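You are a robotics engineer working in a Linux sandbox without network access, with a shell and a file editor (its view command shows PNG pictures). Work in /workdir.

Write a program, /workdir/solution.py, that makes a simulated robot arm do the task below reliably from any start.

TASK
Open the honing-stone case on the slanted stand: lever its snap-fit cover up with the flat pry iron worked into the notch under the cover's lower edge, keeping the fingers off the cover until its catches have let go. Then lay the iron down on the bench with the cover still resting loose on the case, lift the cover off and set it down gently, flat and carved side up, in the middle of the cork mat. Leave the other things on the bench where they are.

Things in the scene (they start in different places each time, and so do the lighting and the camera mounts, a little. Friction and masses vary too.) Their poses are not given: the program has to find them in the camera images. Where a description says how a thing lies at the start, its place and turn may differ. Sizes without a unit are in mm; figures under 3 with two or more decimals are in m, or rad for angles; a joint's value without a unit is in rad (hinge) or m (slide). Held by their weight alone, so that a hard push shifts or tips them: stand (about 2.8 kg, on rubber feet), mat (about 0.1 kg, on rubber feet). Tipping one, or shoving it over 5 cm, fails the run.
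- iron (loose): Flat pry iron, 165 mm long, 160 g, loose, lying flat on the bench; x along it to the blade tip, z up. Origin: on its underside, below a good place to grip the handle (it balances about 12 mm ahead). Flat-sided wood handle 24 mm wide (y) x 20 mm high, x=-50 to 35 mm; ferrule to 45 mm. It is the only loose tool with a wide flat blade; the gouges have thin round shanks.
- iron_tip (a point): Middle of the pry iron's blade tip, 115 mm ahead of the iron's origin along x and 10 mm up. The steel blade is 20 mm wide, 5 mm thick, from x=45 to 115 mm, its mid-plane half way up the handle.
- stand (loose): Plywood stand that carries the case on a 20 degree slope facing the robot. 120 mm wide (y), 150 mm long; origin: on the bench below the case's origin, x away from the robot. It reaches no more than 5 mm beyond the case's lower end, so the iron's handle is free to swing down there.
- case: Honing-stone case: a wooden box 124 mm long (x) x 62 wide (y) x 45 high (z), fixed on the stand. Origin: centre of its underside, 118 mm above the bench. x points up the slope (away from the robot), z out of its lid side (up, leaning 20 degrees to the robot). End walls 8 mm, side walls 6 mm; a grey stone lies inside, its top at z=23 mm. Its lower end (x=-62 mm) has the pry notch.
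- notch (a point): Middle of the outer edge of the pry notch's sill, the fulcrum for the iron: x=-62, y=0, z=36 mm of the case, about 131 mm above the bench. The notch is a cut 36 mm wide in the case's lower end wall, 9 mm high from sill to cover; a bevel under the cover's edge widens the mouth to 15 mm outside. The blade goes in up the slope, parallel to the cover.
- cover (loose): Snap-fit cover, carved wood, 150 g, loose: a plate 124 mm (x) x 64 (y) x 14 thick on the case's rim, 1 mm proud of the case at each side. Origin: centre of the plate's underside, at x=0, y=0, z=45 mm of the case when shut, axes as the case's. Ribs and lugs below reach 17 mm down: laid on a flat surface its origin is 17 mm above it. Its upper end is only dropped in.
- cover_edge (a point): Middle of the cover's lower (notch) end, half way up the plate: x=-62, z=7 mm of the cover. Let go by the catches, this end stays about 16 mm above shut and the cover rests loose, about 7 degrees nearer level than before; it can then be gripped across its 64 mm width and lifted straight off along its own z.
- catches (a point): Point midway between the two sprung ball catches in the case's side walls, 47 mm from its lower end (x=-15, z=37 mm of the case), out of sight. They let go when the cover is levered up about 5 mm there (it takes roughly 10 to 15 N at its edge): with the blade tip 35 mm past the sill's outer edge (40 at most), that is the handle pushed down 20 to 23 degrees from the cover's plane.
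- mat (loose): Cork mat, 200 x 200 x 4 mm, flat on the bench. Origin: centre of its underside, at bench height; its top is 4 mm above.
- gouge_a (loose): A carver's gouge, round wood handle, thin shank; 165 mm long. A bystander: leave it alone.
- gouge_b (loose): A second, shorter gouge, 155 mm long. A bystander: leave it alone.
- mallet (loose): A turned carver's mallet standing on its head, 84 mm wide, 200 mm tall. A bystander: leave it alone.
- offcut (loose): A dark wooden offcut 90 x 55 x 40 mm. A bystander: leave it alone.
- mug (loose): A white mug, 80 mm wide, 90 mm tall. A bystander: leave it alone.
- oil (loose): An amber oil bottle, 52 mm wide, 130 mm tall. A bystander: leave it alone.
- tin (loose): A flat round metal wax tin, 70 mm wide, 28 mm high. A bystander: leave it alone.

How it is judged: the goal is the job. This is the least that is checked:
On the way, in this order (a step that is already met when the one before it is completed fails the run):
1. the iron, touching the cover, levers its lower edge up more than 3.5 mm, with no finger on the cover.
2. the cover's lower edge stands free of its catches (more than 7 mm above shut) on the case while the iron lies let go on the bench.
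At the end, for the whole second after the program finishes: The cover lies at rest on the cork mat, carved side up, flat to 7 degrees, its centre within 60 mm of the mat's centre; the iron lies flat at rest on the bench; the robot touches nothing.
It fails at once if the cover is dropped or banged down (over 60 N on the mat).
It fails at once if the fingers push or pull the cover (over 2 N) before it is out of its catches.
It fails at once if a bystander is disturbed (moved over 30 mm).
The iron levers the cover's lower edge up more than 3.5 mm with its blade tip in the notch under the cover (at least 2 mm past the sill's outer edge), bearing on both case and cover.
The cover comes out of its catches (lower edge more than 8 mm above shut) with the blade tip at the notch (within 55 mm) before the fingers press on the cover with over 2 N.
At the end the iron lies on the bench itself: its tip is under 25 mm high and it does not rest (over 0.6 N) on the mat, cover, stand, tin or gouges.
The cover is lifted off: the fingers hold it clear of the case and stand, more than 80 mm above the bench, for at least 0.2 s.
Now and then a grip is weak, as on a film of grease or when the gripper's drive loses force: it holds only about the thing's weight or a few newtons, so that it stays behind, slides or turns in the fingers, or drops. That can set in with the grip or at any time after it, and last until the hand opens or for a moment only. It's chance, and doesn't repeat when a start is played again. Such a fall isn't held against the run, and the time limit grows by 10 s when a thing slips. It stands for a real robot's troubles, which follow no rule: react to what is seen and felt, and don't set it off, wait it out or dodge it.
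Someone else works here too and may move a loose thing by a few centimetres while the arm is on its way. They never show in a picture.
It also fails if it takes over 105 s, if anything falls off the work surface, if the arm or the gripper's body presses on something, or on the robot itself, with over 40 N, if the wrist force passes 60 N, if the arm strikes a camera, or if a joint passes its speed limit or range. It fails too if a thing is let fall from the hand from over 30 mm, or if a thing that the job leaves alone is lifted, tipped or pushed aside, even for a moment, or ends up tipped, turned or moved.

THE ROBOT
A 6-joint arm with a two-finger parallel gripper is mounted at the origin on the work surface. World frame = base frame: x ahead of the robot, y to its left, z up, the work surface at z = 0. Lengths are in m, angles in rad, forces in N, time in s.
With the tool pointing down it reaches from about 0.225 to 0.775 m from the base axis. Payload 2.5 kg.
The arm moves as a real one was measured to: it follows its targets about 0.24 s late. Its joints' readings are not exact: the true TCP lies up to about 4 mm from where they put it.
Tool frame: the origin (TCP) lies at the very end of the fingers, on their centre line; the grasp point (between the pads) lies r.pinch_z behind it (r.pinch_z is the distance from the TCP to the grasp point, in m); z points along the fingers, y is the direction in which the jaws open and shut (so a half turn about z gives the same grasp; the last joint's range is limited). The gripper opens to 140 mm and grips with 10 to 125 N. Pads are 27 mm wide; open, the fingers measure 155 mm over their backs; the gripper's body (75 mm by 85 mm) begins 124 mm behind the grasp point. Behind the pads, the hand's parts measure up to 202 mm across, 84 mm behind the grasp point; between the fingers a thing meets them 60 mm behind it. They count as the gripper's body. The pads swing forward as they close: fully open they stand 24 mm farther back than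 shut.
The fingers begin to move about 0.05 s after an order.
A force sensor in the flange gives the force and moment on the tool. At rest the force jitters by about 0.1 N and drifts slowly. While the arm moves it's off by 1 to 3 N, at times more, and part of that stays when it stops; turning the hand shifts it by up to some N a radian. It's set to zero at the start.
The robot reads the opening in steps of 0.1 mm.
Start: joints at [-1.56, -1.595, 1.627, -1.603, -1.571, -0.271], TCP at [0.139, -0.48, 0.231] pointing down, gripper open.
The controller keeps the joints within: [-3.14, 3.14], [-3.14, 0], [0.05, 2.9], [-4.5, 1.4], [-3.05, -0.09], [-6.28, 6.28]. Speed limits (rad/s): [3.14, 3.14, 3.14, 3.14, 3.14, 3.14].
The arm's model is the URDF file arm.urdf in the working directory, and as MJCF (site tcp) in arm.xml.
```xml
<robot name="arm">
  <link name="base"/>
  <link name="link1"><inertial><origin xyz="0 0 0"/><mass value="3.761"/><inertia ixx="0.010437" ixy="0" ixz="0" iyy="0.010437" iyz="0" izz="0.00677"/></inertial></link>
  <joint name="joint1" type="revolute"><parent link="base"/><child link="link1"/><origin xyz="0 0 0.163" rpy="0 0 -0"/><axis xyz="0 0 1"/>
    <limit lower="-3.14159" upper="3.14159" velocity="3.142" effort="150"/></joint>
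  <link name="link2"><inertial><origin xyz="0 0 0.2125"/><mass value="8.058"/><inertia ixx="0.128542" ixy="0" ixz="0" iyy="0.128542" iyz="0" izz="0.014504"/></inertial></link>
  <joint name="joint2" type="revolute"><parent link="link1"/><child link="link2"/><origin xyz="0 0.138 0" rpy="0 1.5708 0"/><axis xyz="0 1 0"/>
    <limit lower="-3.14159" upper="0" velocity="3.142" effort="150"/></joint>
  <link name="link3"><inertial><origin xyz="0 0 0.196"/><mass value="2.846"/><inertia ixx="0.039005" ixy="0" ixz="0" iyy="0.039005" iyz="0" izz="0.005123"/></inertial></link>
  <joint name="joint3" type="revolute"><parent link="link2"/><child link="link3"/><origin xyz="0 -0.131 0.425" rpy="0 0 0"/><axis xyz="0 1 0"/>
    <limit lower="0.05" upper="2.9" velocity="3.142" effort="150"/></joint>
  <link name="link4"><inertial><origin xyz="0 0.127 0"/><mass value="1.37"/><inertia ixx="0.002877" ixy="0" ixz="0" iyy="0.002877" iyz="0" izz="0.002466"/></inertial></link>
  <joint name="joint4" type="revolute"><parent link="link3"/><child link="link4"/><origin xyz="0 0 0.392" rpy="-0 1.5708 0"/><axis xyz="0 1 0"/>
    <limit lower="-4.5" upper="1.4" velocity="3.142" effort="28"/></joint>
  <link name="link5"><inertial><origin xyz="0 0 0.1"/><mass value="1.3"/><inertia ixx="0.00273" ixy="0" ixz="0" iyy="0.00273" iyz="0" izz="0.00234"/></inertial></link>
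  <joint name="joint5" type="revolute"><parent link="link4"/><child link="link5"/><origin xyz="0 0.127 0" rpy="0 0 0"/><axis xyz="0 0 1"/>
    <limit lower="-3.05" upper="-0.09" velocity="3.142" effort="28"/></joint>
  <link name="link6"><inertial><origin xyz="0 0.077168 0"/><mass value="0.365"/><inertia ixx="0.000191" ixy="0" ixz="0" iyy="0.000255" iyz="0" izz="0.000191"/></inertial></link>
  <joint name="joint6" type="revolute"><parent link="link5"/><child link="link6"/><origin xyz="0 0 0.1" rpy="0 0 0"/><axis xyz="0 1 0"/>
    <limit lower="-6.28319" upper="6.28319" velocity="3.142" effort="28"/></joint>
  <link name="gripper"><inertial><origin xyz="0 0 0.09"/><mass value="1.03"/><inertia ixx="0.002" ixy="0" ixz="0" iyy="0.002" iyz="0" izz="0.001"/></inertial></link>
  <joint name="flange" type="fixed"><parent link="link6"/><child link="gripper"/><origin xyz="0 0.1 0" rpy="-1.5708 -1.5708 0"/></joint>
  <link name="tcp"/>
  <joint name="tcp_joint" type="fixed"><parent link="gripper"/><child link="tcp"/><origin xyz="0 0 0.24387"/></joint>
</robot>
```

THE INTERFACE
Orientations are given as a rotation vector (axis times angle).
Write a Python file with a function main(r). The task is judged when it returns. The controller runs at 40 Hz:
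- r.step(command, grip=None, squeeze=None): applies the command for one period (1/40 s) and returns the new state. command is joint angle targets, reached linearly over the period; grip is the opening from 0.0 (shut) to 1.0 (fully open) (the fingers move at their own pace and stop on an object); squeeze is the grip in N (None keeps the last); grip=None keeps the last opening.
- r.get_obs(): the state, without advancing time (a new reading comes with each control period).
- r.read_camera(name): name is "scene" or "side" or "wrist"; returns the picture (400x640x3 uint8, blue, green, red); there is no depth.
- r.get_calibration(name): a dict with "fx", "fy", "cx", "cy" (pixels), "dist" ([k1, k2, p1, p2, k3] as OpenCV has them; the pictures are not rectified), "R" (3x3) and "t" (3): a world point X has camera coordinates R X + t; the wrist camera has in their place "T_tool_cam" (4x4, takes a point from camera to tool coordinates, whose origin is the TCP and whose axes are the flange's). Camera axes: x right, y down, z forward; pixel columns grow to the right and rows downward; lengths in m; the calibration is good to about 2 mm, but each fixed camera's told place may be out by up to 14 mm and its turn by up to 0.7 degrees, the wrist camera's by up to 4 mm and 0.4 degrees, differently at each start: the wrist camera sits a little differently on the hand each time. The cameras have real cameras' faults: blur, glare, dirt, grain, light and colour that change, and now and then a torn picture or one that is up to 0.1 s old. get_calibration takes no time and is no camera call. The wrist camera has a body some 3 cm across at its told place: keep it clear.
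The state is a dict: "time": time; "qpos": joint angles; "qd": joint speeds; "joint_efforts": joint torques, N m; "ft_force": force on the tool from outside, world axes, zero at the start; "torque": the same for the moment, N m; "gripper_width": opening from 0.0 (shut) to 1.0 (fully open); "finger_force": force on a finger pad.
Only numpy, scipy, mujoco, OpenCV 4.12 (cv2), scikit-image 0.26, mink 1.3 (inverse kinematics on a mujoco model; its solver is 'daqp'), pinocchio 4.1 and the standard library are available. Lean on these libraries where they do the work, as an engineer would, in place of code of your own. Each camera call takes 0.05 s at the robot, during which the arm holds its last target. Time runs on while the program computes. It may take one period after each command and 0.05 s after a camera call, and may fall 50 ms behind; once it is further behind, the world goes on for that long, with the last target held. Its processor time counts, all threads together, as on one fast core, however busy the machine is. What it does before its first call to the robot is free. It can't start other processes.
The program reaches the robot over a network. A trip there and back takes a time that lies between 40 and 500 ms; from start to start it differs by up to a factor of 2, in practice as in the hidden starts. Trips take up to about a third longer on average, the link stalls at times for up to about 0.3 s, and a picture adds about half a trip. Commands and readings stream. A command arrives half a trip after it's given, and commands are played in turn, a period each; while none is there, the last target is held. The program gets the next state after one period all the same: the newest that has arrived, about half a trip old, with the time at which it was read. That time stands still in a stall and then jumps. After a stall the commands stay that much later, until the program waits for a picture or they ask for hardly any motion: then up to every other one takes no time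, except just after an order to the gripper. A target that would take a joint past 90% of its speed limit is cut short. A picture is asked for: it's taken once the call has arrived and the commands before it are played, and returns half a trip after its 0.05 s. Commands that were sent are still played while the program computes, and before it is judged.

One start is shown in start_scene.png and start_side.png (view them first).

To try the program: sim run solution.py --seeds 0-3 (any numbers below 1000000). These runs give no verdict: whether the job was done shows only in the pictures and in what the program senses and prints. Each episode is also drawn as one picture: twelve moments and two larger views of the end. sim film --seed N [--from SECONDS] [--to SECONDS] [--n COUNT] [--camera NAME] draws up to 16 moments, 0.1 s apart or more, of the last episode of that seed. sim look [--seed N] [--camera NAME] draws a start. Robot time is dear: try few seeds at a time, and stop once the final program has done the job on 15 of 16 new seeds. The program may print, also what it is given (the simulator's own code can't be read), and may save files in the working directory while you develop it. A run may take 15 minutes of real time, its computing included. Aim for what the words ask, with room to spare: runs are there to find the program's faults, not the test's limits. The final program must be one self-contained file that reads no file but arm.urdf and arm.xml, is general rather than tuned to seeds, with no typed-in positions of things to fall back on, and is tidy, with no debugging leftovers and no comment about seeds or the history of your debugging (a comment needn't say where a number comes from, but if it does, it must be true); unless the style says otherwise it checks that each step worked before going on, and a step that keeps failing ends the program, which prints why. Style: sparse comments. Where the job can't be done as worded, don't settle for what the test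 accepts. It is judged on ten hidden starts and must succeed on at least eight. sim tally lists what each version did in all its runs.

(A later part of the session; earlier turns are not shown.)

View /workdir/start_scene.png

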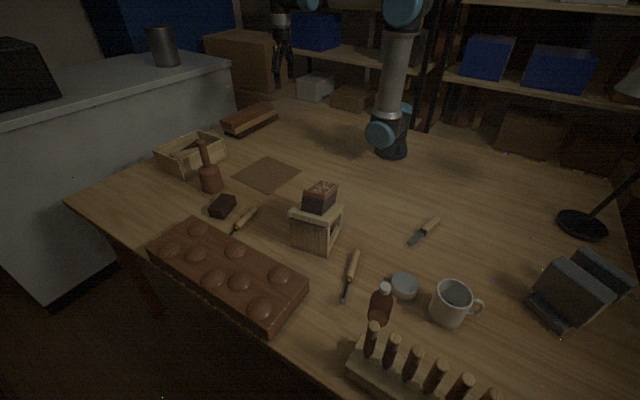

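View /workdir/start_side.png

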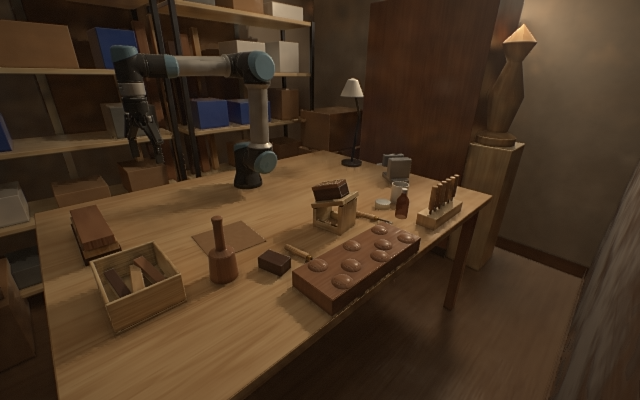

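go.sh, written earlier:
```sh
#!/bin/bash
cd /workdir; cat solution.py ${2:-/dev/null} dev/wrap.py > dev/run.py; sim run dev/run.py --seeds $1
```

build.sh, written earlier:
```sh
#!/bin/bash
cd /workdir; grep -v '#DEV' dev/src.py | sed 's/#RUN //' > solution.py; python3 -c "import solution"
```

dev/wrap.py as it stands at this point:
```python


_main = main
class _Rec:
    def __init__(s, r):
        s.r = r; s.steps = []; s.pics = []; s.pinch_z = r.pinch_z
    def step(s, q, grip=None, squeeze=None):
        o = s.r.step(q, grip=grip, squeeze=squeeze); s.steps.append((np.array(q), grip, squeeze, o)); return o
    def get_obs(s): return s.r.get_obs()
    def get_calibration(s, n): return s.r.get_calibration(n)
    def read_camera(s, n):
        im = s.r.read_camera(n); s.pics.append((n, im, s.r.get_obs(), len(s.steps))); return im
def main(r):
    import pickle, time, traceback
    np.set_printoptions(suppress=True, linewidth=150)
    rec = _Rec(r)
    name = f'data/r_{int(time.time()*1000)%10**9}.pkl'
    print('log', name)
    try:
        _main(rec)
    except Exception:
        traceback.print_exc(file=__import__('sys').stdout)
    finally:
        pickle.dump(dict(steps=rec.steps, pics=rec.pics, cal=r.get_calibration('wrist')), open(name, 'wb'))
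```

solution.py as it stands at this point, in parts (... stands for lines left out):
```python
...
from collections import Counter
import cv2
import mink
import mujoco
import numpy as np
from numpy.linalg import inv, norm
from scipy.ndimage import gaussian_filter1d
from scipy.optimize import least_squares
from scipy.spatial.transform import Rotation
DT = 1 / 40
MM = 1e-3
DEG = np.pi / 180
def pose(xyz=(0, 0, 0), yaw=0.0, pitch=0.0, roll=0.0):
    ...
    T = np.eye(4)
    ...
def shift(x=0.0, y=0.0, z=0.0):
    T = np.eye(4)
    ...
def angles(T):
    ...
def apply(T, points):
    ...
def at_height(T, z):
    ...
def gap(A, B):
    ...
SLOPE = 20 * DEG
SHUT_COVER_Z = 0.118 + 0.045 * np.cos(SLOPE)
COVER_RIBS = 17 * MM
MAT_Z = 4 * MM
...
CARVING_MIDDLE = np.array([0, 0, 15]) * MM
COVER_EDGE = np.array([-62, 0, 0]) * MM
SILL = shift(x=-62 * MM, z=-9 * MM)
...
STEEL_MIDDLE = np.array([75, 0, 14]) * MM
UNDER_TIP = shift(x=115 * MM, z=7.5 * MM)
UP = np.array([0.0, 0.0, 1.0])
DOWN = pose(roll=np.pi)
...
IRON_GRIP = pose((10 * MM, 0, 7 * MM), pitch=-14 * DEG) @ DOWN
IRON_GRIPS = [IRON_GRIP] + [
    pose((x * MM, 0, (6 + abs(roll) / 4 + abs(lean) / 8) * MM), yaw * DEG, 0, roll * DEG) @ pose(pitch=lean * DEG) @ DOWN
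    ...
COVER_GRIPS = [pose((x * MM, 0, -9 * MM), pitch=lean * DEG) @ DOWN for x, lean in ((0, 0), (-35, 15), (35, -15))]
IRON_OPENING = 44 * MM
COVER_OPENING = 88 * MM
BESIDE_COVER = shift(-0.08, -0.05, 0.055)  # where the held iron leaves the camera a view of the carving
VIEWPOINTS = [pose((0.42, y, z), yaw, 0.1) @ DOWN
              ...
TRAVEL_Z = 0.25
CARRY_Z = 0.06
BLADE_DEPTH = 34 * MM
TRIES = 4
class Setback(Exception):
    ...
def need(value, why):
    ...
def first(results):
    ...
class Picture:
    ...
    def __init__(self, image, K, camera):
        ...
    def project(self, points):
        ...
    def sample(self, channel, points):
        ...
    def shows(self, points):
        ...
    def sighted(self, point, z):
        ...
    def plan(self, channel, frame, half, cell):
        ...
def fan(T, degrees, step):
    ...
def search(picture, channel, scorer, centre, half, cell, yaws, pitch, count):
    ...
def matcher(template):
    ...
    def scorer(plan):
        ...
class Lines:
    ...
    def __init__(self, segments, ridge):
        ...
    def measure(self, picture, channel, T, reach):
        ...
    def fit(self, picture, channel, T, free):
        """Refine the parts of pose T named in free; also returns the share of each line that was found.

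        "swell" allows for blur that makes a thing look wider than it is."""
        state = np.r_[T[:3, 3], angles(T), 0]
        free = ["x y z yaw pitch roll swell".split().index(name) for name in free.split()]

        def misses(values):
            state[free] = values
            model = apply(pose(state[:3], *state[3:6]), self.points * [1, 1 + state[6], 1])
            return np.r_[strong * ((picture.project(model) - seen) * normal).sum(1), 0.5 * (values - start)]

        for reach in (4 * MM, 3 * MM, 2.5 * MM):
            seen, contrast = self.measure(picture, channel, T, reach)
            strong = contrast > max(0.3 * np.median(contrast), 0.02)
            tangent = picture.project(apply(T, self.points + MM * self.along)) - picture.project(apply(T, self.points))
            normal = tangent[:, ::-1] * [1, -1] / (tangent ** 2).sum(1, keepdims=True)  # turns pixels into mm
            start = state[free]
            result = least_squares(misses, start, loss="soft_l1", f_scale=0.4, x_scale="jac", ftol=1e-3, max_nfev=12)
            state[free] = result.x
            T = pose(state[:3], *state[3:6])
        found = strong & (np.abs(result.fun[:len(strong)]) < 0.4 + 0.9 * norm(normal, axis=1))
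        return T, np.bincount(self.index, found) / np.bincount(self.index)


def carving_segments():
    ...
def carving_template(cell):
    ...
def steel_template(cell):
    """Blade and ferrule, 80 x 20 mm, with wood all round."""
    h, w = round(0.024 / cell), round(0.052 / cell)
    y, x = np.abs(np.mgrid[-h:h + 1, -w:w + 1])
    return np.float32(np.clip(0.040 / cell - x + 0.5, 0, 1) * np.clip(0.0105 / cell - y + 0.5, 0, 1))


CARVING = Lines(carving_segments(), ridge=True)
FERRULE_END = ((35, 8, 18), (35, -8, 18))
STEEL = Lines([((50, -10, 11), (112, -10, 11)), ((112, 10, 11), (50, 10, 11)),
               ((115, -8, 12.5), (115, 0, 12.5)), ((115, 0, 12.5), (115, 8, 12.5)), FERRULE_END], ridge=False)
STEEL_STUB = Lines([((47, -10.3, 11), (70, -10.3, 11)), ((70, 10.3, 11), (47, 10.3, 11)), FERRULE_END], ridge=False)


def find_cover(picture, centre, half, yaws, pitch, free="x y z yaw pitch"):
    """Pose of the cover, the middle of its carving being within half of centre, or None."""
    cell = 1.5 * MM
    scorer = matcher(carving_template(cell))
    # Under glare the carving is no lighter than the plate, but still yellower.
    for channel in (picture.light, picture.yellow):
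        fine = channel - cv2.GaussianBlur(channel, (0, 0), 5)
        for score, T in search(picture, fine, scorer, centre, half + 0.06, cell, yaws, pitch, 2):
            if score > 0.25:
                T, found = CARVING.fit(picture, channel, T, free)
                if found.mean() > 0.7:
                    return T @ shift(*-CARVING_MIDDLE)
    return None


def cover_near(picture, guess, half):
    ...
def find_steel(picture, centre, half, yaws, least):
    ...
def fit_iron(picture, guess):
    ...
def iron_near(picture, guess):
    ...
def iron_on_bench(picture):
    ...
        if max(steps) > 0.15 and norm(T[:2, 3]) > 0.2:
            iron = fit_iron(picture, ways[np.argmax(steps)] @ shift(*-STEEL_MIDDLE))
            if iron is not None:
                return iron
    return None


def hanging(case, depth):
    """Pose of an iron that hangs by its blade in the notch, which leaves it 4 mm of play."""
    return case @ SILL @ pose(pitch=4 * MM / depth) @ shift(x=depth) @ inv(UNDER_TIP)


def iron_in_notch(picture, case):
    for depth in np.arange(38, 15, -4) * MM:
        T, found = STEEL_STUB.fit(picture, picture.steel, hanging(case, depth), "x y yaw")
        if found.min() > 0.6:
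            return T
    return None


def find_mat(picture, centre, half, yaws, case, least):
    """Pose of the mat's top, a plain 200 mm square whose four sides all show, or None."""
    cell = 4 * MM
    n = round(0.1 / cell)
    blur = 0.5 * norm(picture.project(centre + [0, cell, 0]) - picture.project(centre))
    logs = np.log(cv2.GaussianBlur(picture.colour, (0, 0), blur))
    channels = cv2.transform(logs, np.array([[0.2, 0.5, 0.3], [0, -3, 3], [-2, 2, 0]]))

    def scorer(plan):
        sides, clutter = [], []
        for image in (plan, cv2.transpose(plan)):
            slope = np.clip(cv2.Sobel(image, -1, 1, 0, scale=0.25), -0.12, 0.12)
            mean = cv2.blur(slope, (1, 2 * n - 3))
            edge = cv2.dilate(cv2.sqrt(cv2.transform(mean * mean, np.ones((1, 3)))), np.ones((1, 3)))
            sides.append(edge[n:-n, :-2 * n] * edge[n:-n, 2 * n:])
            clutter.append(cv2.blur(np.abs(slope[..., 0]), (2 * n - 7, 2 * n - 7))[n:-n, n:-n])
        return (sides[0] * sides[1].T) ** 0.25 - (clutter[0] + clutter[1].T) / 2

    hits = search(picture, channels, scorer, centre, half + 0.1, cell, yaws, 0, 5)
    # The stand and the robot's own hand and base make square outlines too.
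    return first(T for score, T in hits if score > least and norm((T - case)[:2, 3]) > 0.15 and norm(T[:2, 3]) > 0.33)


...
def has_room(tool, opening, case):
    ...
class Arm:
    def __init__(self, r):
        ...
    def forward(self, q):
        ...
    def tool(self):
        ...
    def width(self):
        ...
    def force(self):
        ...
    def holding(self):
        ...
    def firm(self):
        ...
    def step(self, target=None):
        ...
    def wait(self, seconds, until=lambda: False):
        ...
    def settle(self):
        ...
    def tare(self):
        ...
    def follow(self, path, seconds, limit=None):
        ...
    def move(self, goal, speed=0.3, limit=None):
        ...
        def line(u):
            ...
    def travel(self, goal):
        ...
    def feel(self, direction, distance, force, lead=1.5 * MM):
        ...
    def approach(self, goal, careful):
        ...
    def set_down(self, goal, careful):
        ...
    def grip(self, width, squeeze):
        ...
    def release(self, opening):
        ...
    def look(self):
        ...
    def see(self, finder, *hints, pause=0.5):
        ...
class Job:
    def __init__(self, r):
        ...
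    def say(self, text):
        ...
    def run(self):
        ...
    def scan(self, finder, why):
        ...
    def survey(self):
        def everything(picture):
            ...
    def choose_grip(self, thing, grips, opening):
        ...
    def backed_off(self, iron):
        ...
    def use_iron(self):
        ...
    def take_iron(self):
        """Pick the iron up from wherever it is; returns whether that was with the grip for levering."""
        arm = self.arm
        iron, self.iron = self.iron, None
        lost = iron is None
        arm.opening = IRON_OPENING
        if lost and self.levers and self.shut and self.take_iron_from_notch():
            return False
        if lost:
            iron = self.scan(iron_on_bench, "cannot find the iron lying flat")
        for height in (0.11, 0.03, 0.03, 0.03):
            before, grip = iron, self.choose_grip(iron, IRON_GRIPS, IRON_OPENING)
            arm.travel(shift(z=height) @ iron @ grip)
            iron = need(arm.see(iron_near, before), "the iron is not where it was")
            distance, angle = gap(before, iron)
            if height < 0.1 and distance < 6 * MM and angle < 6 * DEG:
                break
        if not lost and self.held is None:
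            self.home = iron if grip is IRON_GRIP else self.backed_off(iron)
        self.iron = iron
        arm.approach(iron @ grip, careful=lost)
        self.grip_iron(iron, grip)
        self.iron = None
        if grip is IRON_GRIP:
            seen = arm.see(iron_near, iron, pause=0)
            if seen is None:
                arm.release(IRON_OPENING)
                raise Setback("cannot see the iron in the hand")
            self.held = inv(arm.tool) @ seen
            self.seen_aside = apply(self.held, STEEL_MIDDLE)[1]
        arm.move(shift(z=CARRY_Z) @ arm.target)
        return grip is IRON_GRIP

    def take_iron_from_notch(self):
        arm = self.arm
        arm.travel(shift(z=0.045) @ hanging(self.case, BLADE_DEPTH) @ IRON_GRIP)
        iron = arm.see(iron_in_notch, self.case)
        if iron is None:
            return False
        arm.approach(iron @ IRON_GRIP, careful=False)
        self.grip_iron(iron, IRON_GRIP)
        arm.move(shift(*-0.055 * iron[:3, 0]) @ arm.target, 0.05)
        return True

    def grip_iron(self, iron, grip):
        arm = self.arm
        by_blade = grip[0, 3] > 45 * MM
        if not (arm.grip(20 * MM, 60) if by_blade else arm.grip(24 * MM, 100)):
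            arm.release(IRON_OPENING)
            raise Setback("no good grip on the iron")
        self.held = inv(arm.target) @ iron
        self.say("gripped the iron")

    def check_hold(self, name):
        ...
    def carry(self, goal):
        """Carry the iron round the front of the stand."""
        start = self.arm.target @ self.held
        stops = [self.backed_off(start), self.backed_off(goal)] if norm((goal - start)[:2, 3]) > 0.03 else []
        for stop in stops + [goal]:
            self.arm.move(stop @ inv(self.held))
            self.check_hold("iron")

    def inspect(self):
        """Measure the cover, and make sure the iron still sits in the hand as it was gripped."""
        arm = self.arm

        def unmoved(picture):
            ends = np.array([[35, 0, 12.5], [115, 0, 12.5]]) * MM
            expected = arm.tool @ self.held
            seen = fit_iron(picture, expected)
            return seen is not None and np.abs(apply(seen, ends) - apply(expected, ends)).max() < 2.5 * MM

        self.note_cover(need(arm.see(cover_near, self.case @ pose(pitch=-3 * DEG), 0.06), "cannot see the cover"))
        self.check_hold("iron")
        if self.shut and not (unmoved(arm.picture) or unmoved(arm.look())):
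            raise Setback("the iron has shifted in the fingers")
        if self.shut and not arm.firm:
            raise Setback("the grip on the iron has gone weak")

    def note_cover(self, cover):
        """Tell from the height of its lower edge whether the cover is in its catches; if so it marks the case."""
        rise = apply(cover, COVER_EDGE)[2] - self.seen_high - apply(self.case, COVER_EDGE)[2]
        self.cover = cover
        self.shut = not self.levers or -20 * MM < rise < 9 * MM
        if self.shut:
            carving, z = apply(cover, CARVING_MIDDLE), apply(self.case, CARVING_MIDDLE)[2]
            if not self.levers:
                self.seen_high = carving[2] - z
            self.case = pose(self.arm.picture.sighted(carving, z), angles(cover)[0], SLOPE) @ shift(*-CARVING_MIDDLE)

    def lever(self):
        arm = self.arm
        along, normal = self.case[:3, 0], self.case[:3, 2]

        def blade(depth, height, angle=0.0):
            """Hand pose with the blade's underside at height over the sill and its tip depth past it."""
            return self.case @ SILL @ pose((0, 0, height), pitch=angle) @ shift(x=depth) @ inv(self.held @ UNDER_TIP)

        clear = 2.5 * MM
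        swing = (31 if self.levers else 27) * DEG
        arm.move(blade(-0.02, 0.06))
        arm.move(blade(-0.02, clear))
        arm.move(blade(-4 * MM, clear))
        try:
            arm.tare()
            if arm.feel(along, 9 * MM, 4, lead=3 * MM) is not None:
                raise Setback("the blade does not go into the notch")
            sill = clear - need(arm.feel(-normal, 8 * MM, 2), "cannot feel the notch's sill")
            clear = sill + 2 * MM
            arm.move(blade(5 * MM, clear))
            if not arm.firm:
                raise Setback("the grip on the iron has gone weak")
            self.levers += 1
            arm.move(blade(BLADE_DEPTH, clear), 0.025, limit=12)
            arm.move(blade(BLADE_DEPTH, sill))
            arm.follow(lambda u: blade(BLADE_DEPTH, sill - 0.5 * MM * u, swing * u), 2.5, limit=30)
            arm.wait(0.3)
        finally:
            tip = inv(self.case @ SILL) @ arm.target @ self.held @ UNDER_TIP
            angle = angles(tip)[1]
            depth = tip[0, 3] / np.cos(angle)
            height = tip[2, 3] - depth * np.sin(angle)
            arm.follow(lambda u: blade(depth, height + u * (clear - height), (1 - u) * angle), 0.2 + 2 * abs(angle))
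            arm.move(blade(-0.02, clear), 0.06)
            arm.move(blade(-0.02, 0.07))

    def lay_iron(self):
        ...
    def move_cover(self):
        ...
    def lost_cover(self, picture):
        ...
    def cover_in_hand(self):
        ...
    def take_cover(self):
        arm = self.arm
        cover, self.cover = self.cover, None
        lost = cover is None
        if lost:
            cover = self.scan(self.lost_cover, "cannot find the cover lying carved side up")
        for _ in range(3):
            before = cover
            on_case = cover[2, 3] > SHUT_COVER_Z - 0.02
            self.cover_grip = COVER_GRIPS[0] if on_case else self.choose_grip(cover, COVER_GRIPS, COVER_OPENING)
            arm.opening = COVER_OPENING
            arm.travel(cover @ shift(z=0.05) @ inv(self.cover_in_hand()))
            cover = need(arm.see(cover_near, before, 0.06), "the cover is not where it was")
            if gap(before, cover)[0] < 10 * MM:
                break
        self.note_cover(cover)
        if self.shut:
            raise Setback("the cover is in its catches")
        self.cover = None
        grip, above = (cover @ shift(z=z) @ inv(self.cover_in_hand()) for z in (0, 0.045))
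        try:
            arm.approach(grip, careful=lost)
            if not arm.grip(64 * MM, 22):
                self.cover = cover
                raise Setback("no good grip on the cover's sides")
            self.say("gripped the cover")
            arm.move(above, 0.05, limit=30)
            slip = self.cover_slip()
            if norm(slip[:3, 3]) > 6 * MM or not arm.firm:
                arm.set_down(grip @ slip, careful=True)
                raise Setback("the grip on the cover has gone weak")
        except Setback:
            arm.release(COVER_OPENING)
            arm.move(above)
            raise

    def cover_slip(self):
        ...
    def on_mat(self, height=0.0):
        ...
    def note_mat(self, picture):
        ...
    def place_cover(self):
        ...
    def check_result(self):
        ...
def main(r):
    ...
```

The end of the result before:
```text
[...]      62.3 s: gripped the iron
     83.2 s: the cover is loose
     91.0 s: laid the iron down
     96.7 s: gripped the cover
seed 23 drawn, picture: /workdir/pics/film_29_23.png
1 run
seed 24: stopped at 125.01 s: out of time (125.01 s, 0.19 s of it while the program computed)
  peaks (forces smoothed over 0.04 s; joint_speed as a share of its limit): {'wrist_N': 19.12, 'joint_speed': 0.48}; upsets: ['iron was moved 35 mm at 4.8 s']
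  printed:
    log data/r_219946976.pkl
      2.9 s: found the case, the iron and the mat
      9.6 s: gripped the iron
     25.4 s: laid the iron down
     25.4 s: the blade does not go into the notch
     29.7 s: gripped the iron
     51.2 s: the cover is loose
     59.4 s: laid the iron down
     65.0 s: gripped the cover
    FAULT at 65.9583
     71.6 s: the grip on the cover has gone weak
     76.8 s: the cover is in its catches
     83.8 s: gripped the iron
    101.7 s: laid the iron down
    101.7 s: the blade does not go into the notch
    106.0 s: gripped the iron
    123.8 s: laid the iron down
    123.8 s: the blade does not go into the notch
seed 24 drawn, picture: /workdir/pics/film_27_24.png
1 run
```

```bash
cd /workdir && sed -n 5,75p data/f_24.txt | grep -v steel; echo ------; grep -A28 '74.8 s' data/f_21.txt; echo -----; grep -B3 -A22 FAULT data/f_23.txt
```

```bash
cd /workdir && sim film --seed 23 --from 23 --to 36 --n 12 --camera side; sim film --seed 21 --from 86 --to 112 --n 12 --camera wrist; ls -t pics | head -3
```

```text
       cover True 0.74 1.0 [0.621  0.0192 0.1744] [ 0.2 20.   0. ]
       way [0.73 0.14]
       fit [1. 1. 1. 1. 0.] [ 0.4906 -0.3447  0.    ] [-0.1 -0.   0. ]
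       mat [(0.161, [0.52, 0.283], -5), (0.079, [0.69, -0.108], 0), (0.073, [0.201, -0.052], 5)]
      2.9 s: found the case, the iron and the mat
       fit [1. 1. 1. 1. 1.] [ 0.4604 -0.3612  0.    ] [ 0.5 -0.   0. ]
       fit [1. 1. 1. 1. 1.] [ 0.4598 -0.3615  0.    ] [ 0.6 -0.   0. ]
      9.6 s: gripped the iron
       fit [1. 1. 1. 1. 1.] [ 0.4597 -0.3588  0.    ] [ 0.8 -0.   0. ]
       cover True 0.51 1.0 [0.6207 0.0186 0.1755] [ 0.1 20.7 -0. ]
       rise 0.0004 True
       fit [1. 1. 1. 1. 0.] [ 0.5333 -0.0305  0.1844] [-0.1 20.   0. ]
       inhand [[1.3, 0.4, 0.0], [1.3, 0.1, 0.0]] 104.03248338145204
       fit [1. 1. 1. 1. 1.] [ 0.4615 -0.3614  0.    ] [ 0.4 -0.   0. ]
     25.4 s: laid the iron down
     25.4 s: the blade does not go into the notch
       fit [1. 1. 1. 1. 1.] [ 0.4617 -0.3617  0.    ] [ 0.6 -0.   0. ]
       fit [1. 1. 1. 1. 1.] [ 0.4615 -0.3616  0.    ] [ 0.5 -0.   0. ]
     29.7 s: gripped the iron
       fit [1. 1. 1. 1. 1.] [ 0.4614 -0.359   0.    ] [ 0.7 -0.   0. ]
       cover True 0.48 1.0 [0.6207 0.0186 0.1755] [ 0.  20.8 -0. ]
       rise -0.0007 True
       fit [1. 1. 1. 1. 0.] [ 0.532  -0.0311  0.1844] [-0.1 20.   0. ]
       inhand [[0.2, 0.2, 0.0], [0.2, 0.0, 0.0]] 97.98867132449232
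       sill 0.0004
       cover True 0.41 0.98 [0.6208 0.0185 0.1829] [ 0.2 13.2  0. ]
       rise 0.0139 False
     51.2 s: the cover is loose
       felt 0.0048829257064023045
       fit [1. 1. 1. 1. 1.] [ 0.4602 -0.3615  0.    ] [ 0.8 -0.   0. ]
     59.4 s: laid the iron down
       cover True 0.52 0.98 [0.6207 0.0188 0.1816] [ 0.1 12.1  0. ]
       rise 0.0138 False
     65.0 s: gripped the cover
        0.063036 [-0.6 -0.   1. ]
    FAULT at 65.9583
     71.6 s: the grip on the cover has gone weak
       cover True 0.69 1.0 [0.5961 0.0188 0.1622] [ 1.3 18.6  0. ]
       cover True 0.53 1.0 [0.5951 0.0185 0.1655] [ 1.3 19.5 -0. ]
       rise -0.0095 True
     76.8 s: the cover is in its catches
       fit [1. 1. 1. 1. 1.] [ 0.4602 -0.3618  0.    ] [ 0.9 -0.   0. ]
       fit [1.   1.   1.   1.   0.67] [ 0.46   -0.3617  0.    ] [ 0.9 -0.   0. ]
     83.8 s: gripped the iron
       fit [1. 1. 1. 1. 1.] [ 0.4599 -0.3591  0.    ] [ 1.1 -0.   0. ]
       cover True 0.45 1.0 [0.5956 0.0183 0.1661] [ 1.3 20.3  0. ]
       rise -0.0098 True
       fit [1. 1. 1. 1. 0.] [ 0.5068 -0.0326  0.1844] [ 1.1 20.   0. ]
       inhand [[0.2, 0.3, 0.0], [0.2, -0.0, -0.0]] 97.99358151343768
       felt 0.004882350465305357
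       fit [1. 1. 1. 1. 1.] [ 0.4602 -0.3614  0.    ] [ 0.7 -0.   0. ]
    101.7 s: laid the iron down
    101.7 s: the blade does not go into the notch
       fit [1. 1. 1. 1. 1.] [ 0.4603 -0.3616  0.    ] [ 0.8 -0.   0. ]
       fit [1.   1.   1.   1.   0.67] [ 0.4601 -0.3616  0.    ] [ 0.9 -0.   0. ]
    106.0 s: gripped the iron
------
     74.8 s: laid the iron down
       cover True 0.5 1.0 [ 0.6312 -0.0341  0.1818] [-10.5  11.6   0. ]
       rise 0.015 False
     80.3 s: gripped the cover
        0.063036 [-1.1 -1.2  1.1]
       cover True 0.34 0.99 [ 0.6223 -0.0318  0.2263] [-10.6  12.4   0. ]
       slip [-0.4  0.7  0.7] 0.8 23.04314911365509
       mat [(0.154, [0.467, 0.35], 5), (0.049, [0.407, 0.342], 5), (0.043, [0.476, 0.287], 8)]
       cover True 0.43 0.96 [0.4672 0.3501 0.0681] [37.1 -0.2  0. ]
       slip [-0.3  0.5  1.5] 0.3 23.038694858551025
       felt 0.003618774440789431
       cover True 0.68 0.96 [0.469  0.349  0.0442] [36.9  6.8  0. ]
       mat [(0.117, [0.467, 0.35], 5), (0.033, [0.462, 0.406], 5), (0.032, [0.526, 0.355], 5)]
     92.1 s: the cover does not lie flat in the middle of the mat
       cover True 0.57 0.86 [0.4688 0.3502 0.0451] [37.2  4.4 -0. ]
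       rise -0.1143 False
     95.9 s: gripped the cover
        0.06283 [-0.8 -0.3  2.5]
       cover True 0.33 0.99 [0.4649 0.3479 0.0821] [37.1 -2.2 -0. ]
       slip [ 3.4  0.5 -7.9] 6.6 22.40541636943817
       felt 0.0025506412104557064
    104.6 s: the grip on the cover has gone weak
       cover True 0.39 0.38 [0.672  0.04   0.1521] [-10.   14.9   0. ]
       cover True 0.33 0.22 [0.6817 0.0359 0.1998] [ -7.7 -14.5   0. ]
       cover False 0.29 0.75 [ 0.608  -0.1161  0.155 ] [-8.8 31.2  0. ]
    111.0 s: the cover is not where it was
       cover True 0.38 0.35 [0.6552 0.0402 0.2048] [-9.4  1.7  0. ]
       cover True 0.33 0.34 [0.6292 0.0454 0.1878] [-9.3 -4.8 -0. ]
       cover False 0.27 0.68 [ 0.6063 -0.1146  0.1565] [-13.8   6.8   0. ]
-----
       fit [1. 1. 1. 1. 1.] [ 0.56   -0.0387  0.1844] [-10.3  20.    0. ]
       inhand [[0.1, 0.6, 0.0], [0.0, 0.1, 0.0]] 97.99620769461399
       sill -0.0011
    FAULT at 23.6833
       cover True 0.45 1.0 [ 0.6572 -0.0033  0.1783] [-9.9 19.8  0. ]
       rise -0.0001 True
     30.4 s: the iron has slipped out of the fingers
       hang [0. 1. 0.] [0.5437 0.02   0.0901] [-9.3 26.   0. ]
       hang [0.   1.   0.33] [0.5401 0.0204 0.0875] [-9.1 26.7  0. ]
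       hang [0.   1.   0.33] [0.5406 0.0203 0.0845] [-9.  27.6  0. ]
       hang [1.   0.75 0.67] [0.6107 0.0101 0.0812] [-10.4  28.8   0. ]
     33.8 s: the hand met an unexpected force
       hang [0. 1. 0.] [0.5434 0.0198 0.0901] [-9.2 26.   0. ]
       hang [0. 1. 0.] [0.5438 0.0198 0.0875] [-9.2 26.7  0. ]
       hang [0.   1.   0.33] [0.5401 0.0202 0.0845] [-9.  27.6 -0. ]
       hang [0.   0.75 0.  ] [0.5576 0.0182 0.0812] [-10.3  28.8   0. ]
       hang [0. 1. 1.] [0.5299 0.0226 0.0771] [-9.9 30.4  0. ]
       hang [0. 1. 1.] [0.531  0.0224 0.0719] [-9.9 32.7  0. ]
       hang [0. 1. 0.] [0.5433 0.0199 0.0901] [-9.3 26.   0. ]
       hang [0.   1.   0.33] [0.5398 0.0203 0.0875] [-9.1 26.7 -0. ]
       hang [0. 1. 0.] [0.5403 0.0202 0.0845] [-9.1 27.6  0. ]
       hang [0.   0.75 0.  ] [0.5559 0.0182 0.0812] [-9.9 28.8 -0. ]
       hang [0. 1. 1.] [0.5301 0.0226 0.0771] [-9.9 30.4  0. ]
       hang [0. 1. 1.] [0.5312 0.0223 0.0719] [-9.8 32.7  0. ]
       steel [0.9, 0.66, 0.63, 0.62]
       way [ 0.89 -0.06]
```

```text
picture: /workdir/pics/part_1_23.png
picture: /workdir/pics/part_2_21.png
part_2_21.png
part_1_23.png
film_27_24.png
```

View /workdir/pics/part_1_23.png

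View /workdir/pics/part_2_21.png

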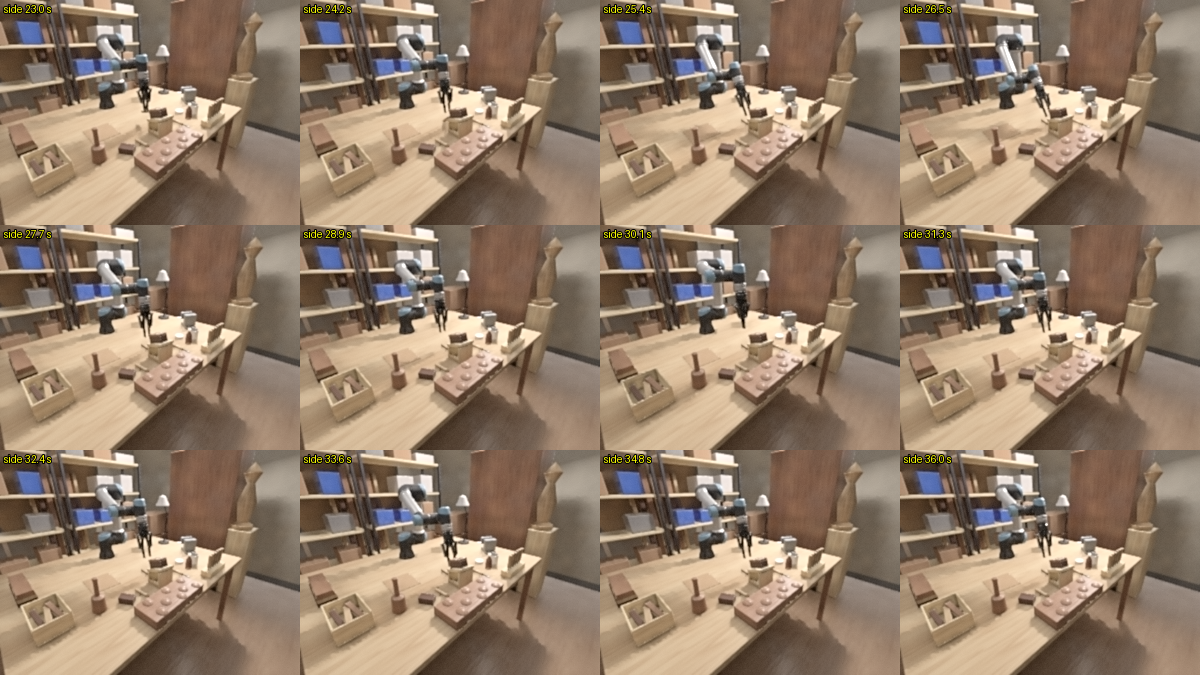

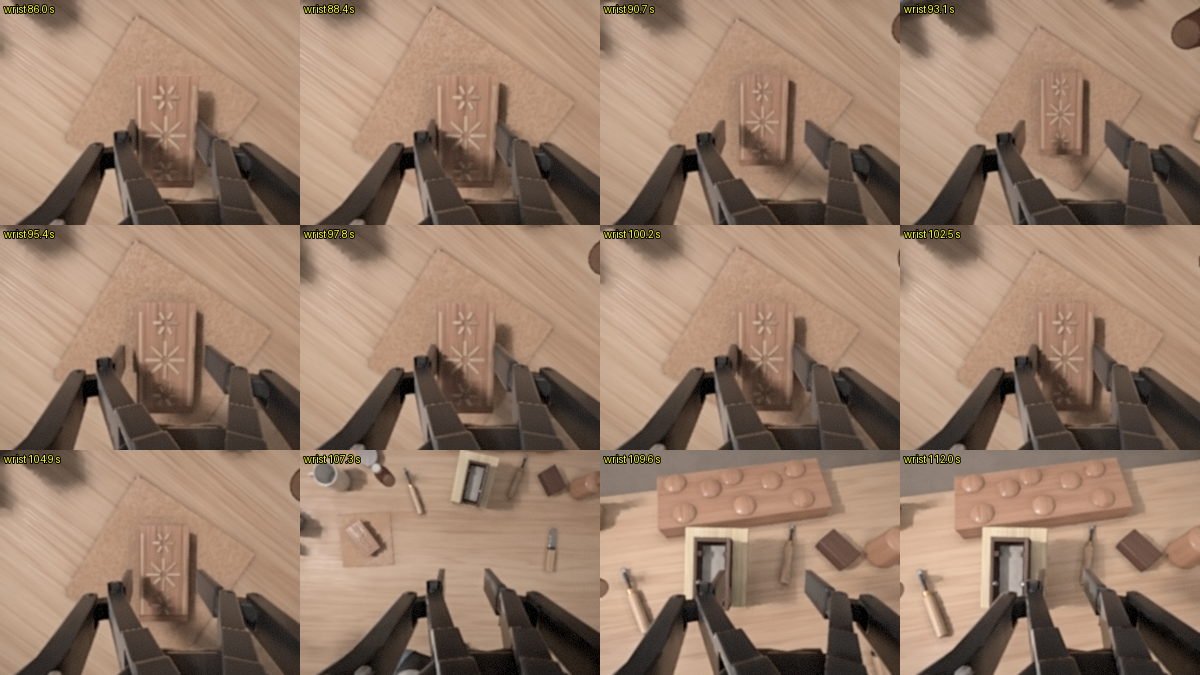

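```bash
cd /workdir && python3 - <<'E'
s=open('dev/src.py').read()
def rep(a,b):
    global s
    assert s.count(a)==1,(s.count(a),a)
    s=s.replace(a,b)
def cut(a,b):
    global s
    i=s.index(a); s=s[:i]+s[s.index(b,i):]
cut("def hanging(","def find_mat(")
cut("    def take_iron_from_notch(","    def grip_iron(")
cut("        if lost and self.levers and self.shut","        if lost:\n            iron = self.scan")
cut("STEEL_STUB = ","\n\ndef find_cover")
rep("FERRULE_END = ((35, 8, 18), (35, -8, 18))\n","")
rep("((115, 0, 12.5), (115, 8, 12.5)), FERRULE_END], ridge=False)","((115, 0, 12.5), (115, 8, 12.5)),\n               ((35, 8, 18), (35, -8, 18))], ridge=False)")
rep("if found.mean() > 0.7:","if found.mean() > (0.65 if score > 0.5 else 0.8):")
rep("        state = np.r_[T[:3, 3], angles(T), 0]\n","        state = np.r_[T[:3, 3], angles(T), 0]\n        guessed = picture.project(apply(T, self.points))\n")
rep('''        found = strong & (np.abs(result.fun[:len(strong)]) < 0.4 + 0.9 * norm(normal, axis=1))
''','''        pixel = norm(normal, axis=1)
        strayed = norm(picture.project(apply(T, self.points)) - guessed, axis=1) * pixel
        found = strong & (np.abs(result.fun[:len(strong)]) < 0.4 + 0.9 * pixel) & (strayed < 10)
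''')
a=s.index("        self.note_cover(need("); b=s.index("        self.check_hold(\"iron\")\n        if self.shut and not (unmoved")
s=s[:a]+'''        self.cover = need(arm.see(cover_near, self.case @ pose(pitch=-3 * DEG), 0.06), "cannot see the cover")
        self.shut = not self.levers or self.rise(self.cover) < 9 * MM
        print('   rise', round(self.rise(self.cover), 4), self.shut) #DEV
        if self.shut:
            carving, z = apply(self.cover, CARVING_MIDDLE), apply(self.case, CARVING_MIDDLE)[2]
            if not self.levers:
                self.seen_high = carving[2] - z
            self.case = pose(arm.picture.sighted(carving, z), angles(self.cover)[0], SLOPE) @ shift(*-CARVING_MIDDLE)
'''+s[b:]
a=s.index("    def note_cover("); b=s.index("    def lever(")
s=s[:a]+'''    def rise(self, cover):
        """How far the lower edge of the cover, as seen, stands above shut."""
        return apply(cover, COVER_EDGE)[2] - self.seen_high - apply(self.case, COVER_EDGE)[2]

'''+s[b:]
rep('''        self.note_cover(cover)
        if self.shut:
            raise Setback("the cover is in its catches")
        self.cover = None
''','''        print('   rise', round(self.rise(cover), 4)) #DEV
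        if norm((cover - self.case)[:2, 3]) < 6 * MM and self.rise(cover) < 7 * MM:
            self.shut = True
            raise Setback("the cover is back in its catches")
''')
open('dev/src.py','w').write(s)
w=open('dev/wrap.py').read()
w=w.replace("    try:\n        _main(rec)","""    def dump(): pickle.dump(dict(steps=rec.steps, pics=rec.pics, cal=r.get_calibration('wrist')), open(name, 'wb'))
    say = Job.say
    def say2(self, text):
        say(self, text)
        if isinstance(text, Setback): dump()
    Job.say = say2
    try:
        _main(rec)""")
open('dev/wrap.py','w').write(w)
E
dev/build.sh; dev/go.sh 21 | grep -v -E 'steel|fit '
```

```text
seed 21: ran (98.89 s, 1.52 s of it while the program computed)
  peaks (forces smoothed over 0.04 s; joint_speed as a share of its limit): {'wrist_N': 13.33, 'joint_speed': 0.4}
  printed:
    log data/r_220332571.pkl
       cover True 0.54 1.0 [ 0.632  -0.0368  0.1744] [-10.3  20.    0. ]
       way [1.31 0.14]
       mat [(0.163, [0.467, 0.35], 5), (0.08, [0.692, -0.083], -9), (0.075, [0.398, 0.136], 0)]
      2.9 s: found the case, the iron and the mat
      9.5 s: gripped the iron
       cover True 0.48 1.0 [ 0.6321 -0.0342  0.1749] [-10.1  19.3   0. ]
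       rise 0.0012 True
       inhand [[0.4, 0.4, 0.0], [0.3, -0.1, 0.0]] 98.00334042927716
       sill -0.0001
       cover True 0.31 1.0 [ 0.6322 -0.0344  0.1829] [-10.3  13.    0. ]
       rise 0.0148 False
     29.4 s: the cover is loose
       felt 0.004907278999292362
     37.3 s: laid the iron down
       cover True 0.5 0.98 [ 0.6312 -0.0341  0.1818] [-10.5  11.7   0. ]
       rise 0.015
     42.9 s: gripped the cover
        0.063036 [-1.5 -0.9  1.2]
       cover True 0.35 0.99 [ 0.6222 -0.0318  0.2264] [-10.6  12.3   0. ]
       slip [-0.4  0.7  0.7] 0.6 23.066435158252716
       mat [(0.154, [0.467, 0.35], 5), (0.049, [0.407, 0.342], 5), (0.044, [0.476, 0.287], 8)]
       cover True 0.43 0.96 [0.4672 0.3501 0.0679] [37.1 -0.2  0. ]
       slip [-0.4  0.5  1.4] 0.2 23.062771260738373
       felt 0.003660713761098451
       cover True 0.67 0.95 [0.4689 0.349  0.0457] [36.9  7.8 -0. ]
       mat [(0.118, [0.467, 0.35], 5), (0.034, [0.462, 0.406], 5), (0.031, [0.526, 0.355], 5)]
     54.6 s: the cover does not lie flat in the middle of the mat
       cover True 0.56 0.9 [0.4685 0.35   0.0442] [37.1  4.  -0. ]
       rise -0.1147
     58.5 s: gripped the cover
        0.06283 [-0.6 -0.7  2.9]
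       cover True 0.36 0.97 [0.4651 0.348  0.0822] [37.  -2.4  0. ]
       slip [ 3.1  0.5 -6.8] 6.4 22.409737408161163
       felt 0.00702210191309944
     68.6 s: the grip on the cover has gone weak
       cover True 0.38 0.37 [0.6629 0.0401 0.1729] [-11.1  20.4  -0. ]
       cover True 0.33 0.17 [0.6746 0.0357 0.228 ] [-8.6 -4.   0. ]
       cover False 0.29 0.73 [ 0.6047 -0.1158  0.1554] [-9.8 23.6  0. ]
       cover False 0.27 0.59 [ 0.6357 -0.0837  0.1433] [-12.7  13.3   0. ]
       cover True 0.35 0.52 [0.725  0.3016 0.0115] [47.9 13.4 -0. ]
       cover True 0.34 0.34 [ 0.6885  0.0457 -0.0235] [-9.9 12.9  0. ]
       cover False 0.36 0.79 [0.4714 0.3529 0.0211] [34.2 10.4  0. ]
       cover False 0.31 0.53 [ 0.6654 -0.0629  0.0355] [-14.8   8.    0. ]
       cover True 0.39 0.31 [0.6584 0.0402 0.1959] [-10.6  29.8   0. ]
       cover True 0.32 0.3 [0.6531 0.0452 0.1116] [-9.5  9.7  0. ]
       cover False 0.26 0.61 [ 0.6312 -0.0832  0.1588] [-9.1 17.7  0. ]
       cover True 0.35 0.5 [ 0.6744 -0.1445  0.0047] [-13.    2.9   0. ]
       cover True 0.34 0.57 [0.723  0.2989 0.0213] [47.2  4.4  0. ]
       cover False 0.33 0.87 [0.4711 0.347  0.0341] [35.6  6.2 -0. ]
       cover True 0.37 0.83 [0.4718 0.3517 0.0454] [37.3  3.9 -0. ]
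       cover True 0.55 0.9 [0.4717 0.3519 0.0444] [37.1  3.9 -0. ]
       rise -0.1144
     81.7 s: gripped the cover
        0.06283 [-0.5 -0.7  2.8]
       cover True 0.3 0.99 [0.4683 0.3499 0.0798] [37.2 -2.5  0. ]
       slip [ 3.1  0.5 -9.4] 6.4 27.35533118247986
       felt 0.0071773470693317415
     91.5 s: the grip on the cover has gone weak
       cover True 0.38 0.34 [0.6666 0.04   0.166 ] [-10.4  17.7   0. ]
       cover True 0.32 0.22 [0.689  0.0354 0.1851] [-8.4 -6.8  0. ]
       cover False 0.32 0.56 [ 0.6073 -0.1134  0.177 ] [-12.5   6.9   0. ]
       cover False 0.28 0.63 [ 0.6143 -0.0773  0.1702] [-9.5 10.8 -0. ]
       cover True 0.34 0.39 [0.7212 0.2956 0.0213] [46.1  2.7  0. ]
       cover True 0.34 0.48 [ 0.6574 -0.1349  0.057 ] [-12.3 -10.3   0. ]
       cover False 0.34 0.76 [0.4741 0.3606 0.0082] [33.8 13.7  0. ]
       cover False 0.31 0.58 [ 0.6536 -0.059   0.0761] [-11.5  -5.3  -0. ]
       cover True 0.39 0.32 [0.668  0.0399 0.1671] [-9.8 16.8  0. ]
       cover True 0.33 0.29 [0.6309 0.0453 0.1803] [-8.9  2.7  0. ]
       cover False 0.27 0.57 [ 0.6074 -0.1151  0.1451] [-15.8  13.7   0. ]
       cover False 0.26 0.64 [ 0.6446 -0.088   0.1304] [-9.1 12.1  0. ]
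       cover True 0.35 0.54 [ 0.6783 -0.1451  0.0071] [-9.1 30.8  0. ]
       cover True 0.34 0.47 [0.7235 0.2966 0.0219] [45.   7.9 -0. ]
       cover False 0.37 0.79 [0.4743 0.3574 0.0144] [35.9  6.3 -0. ]
       cover False 0.3 0.57 [ 0.6492 -0.0528  0.1121] [-13.9 -10.6   0. ]
       cover True 0.31 0.45 [ 0.6305 -0.0914  0.1494] [-13.1  24.4   0. ]
       cover True 0.31 0.35 [0.6224 0.0789 0.1625] [14.9 19.4  0. ]
       cover False 0.27 0.48 [ 0.6363 -0.0382  0.1795] [-11.6  16.4   0. ]
       cover False 0.25 0.53 [0.6523 0.0019 0.1518] [-9.6 13.1  0. ]
       cover True 0.38 0.61 [0.7079 0.2959 0.0158] [ 61.2 -11.5   0. ]
       cover True 0.37 0.84 [0.1854 0.1168 0.0156] [-42.6  -4.4  -0. ]
     97.2 s: it lies where the hand cannot get at it
     97.2 s: giving up, move_cover keeps failing: it lies where the hand cannot get at it
seed 21 drawn, picture: /workdir/pics/film_30_21.png
1 run
```

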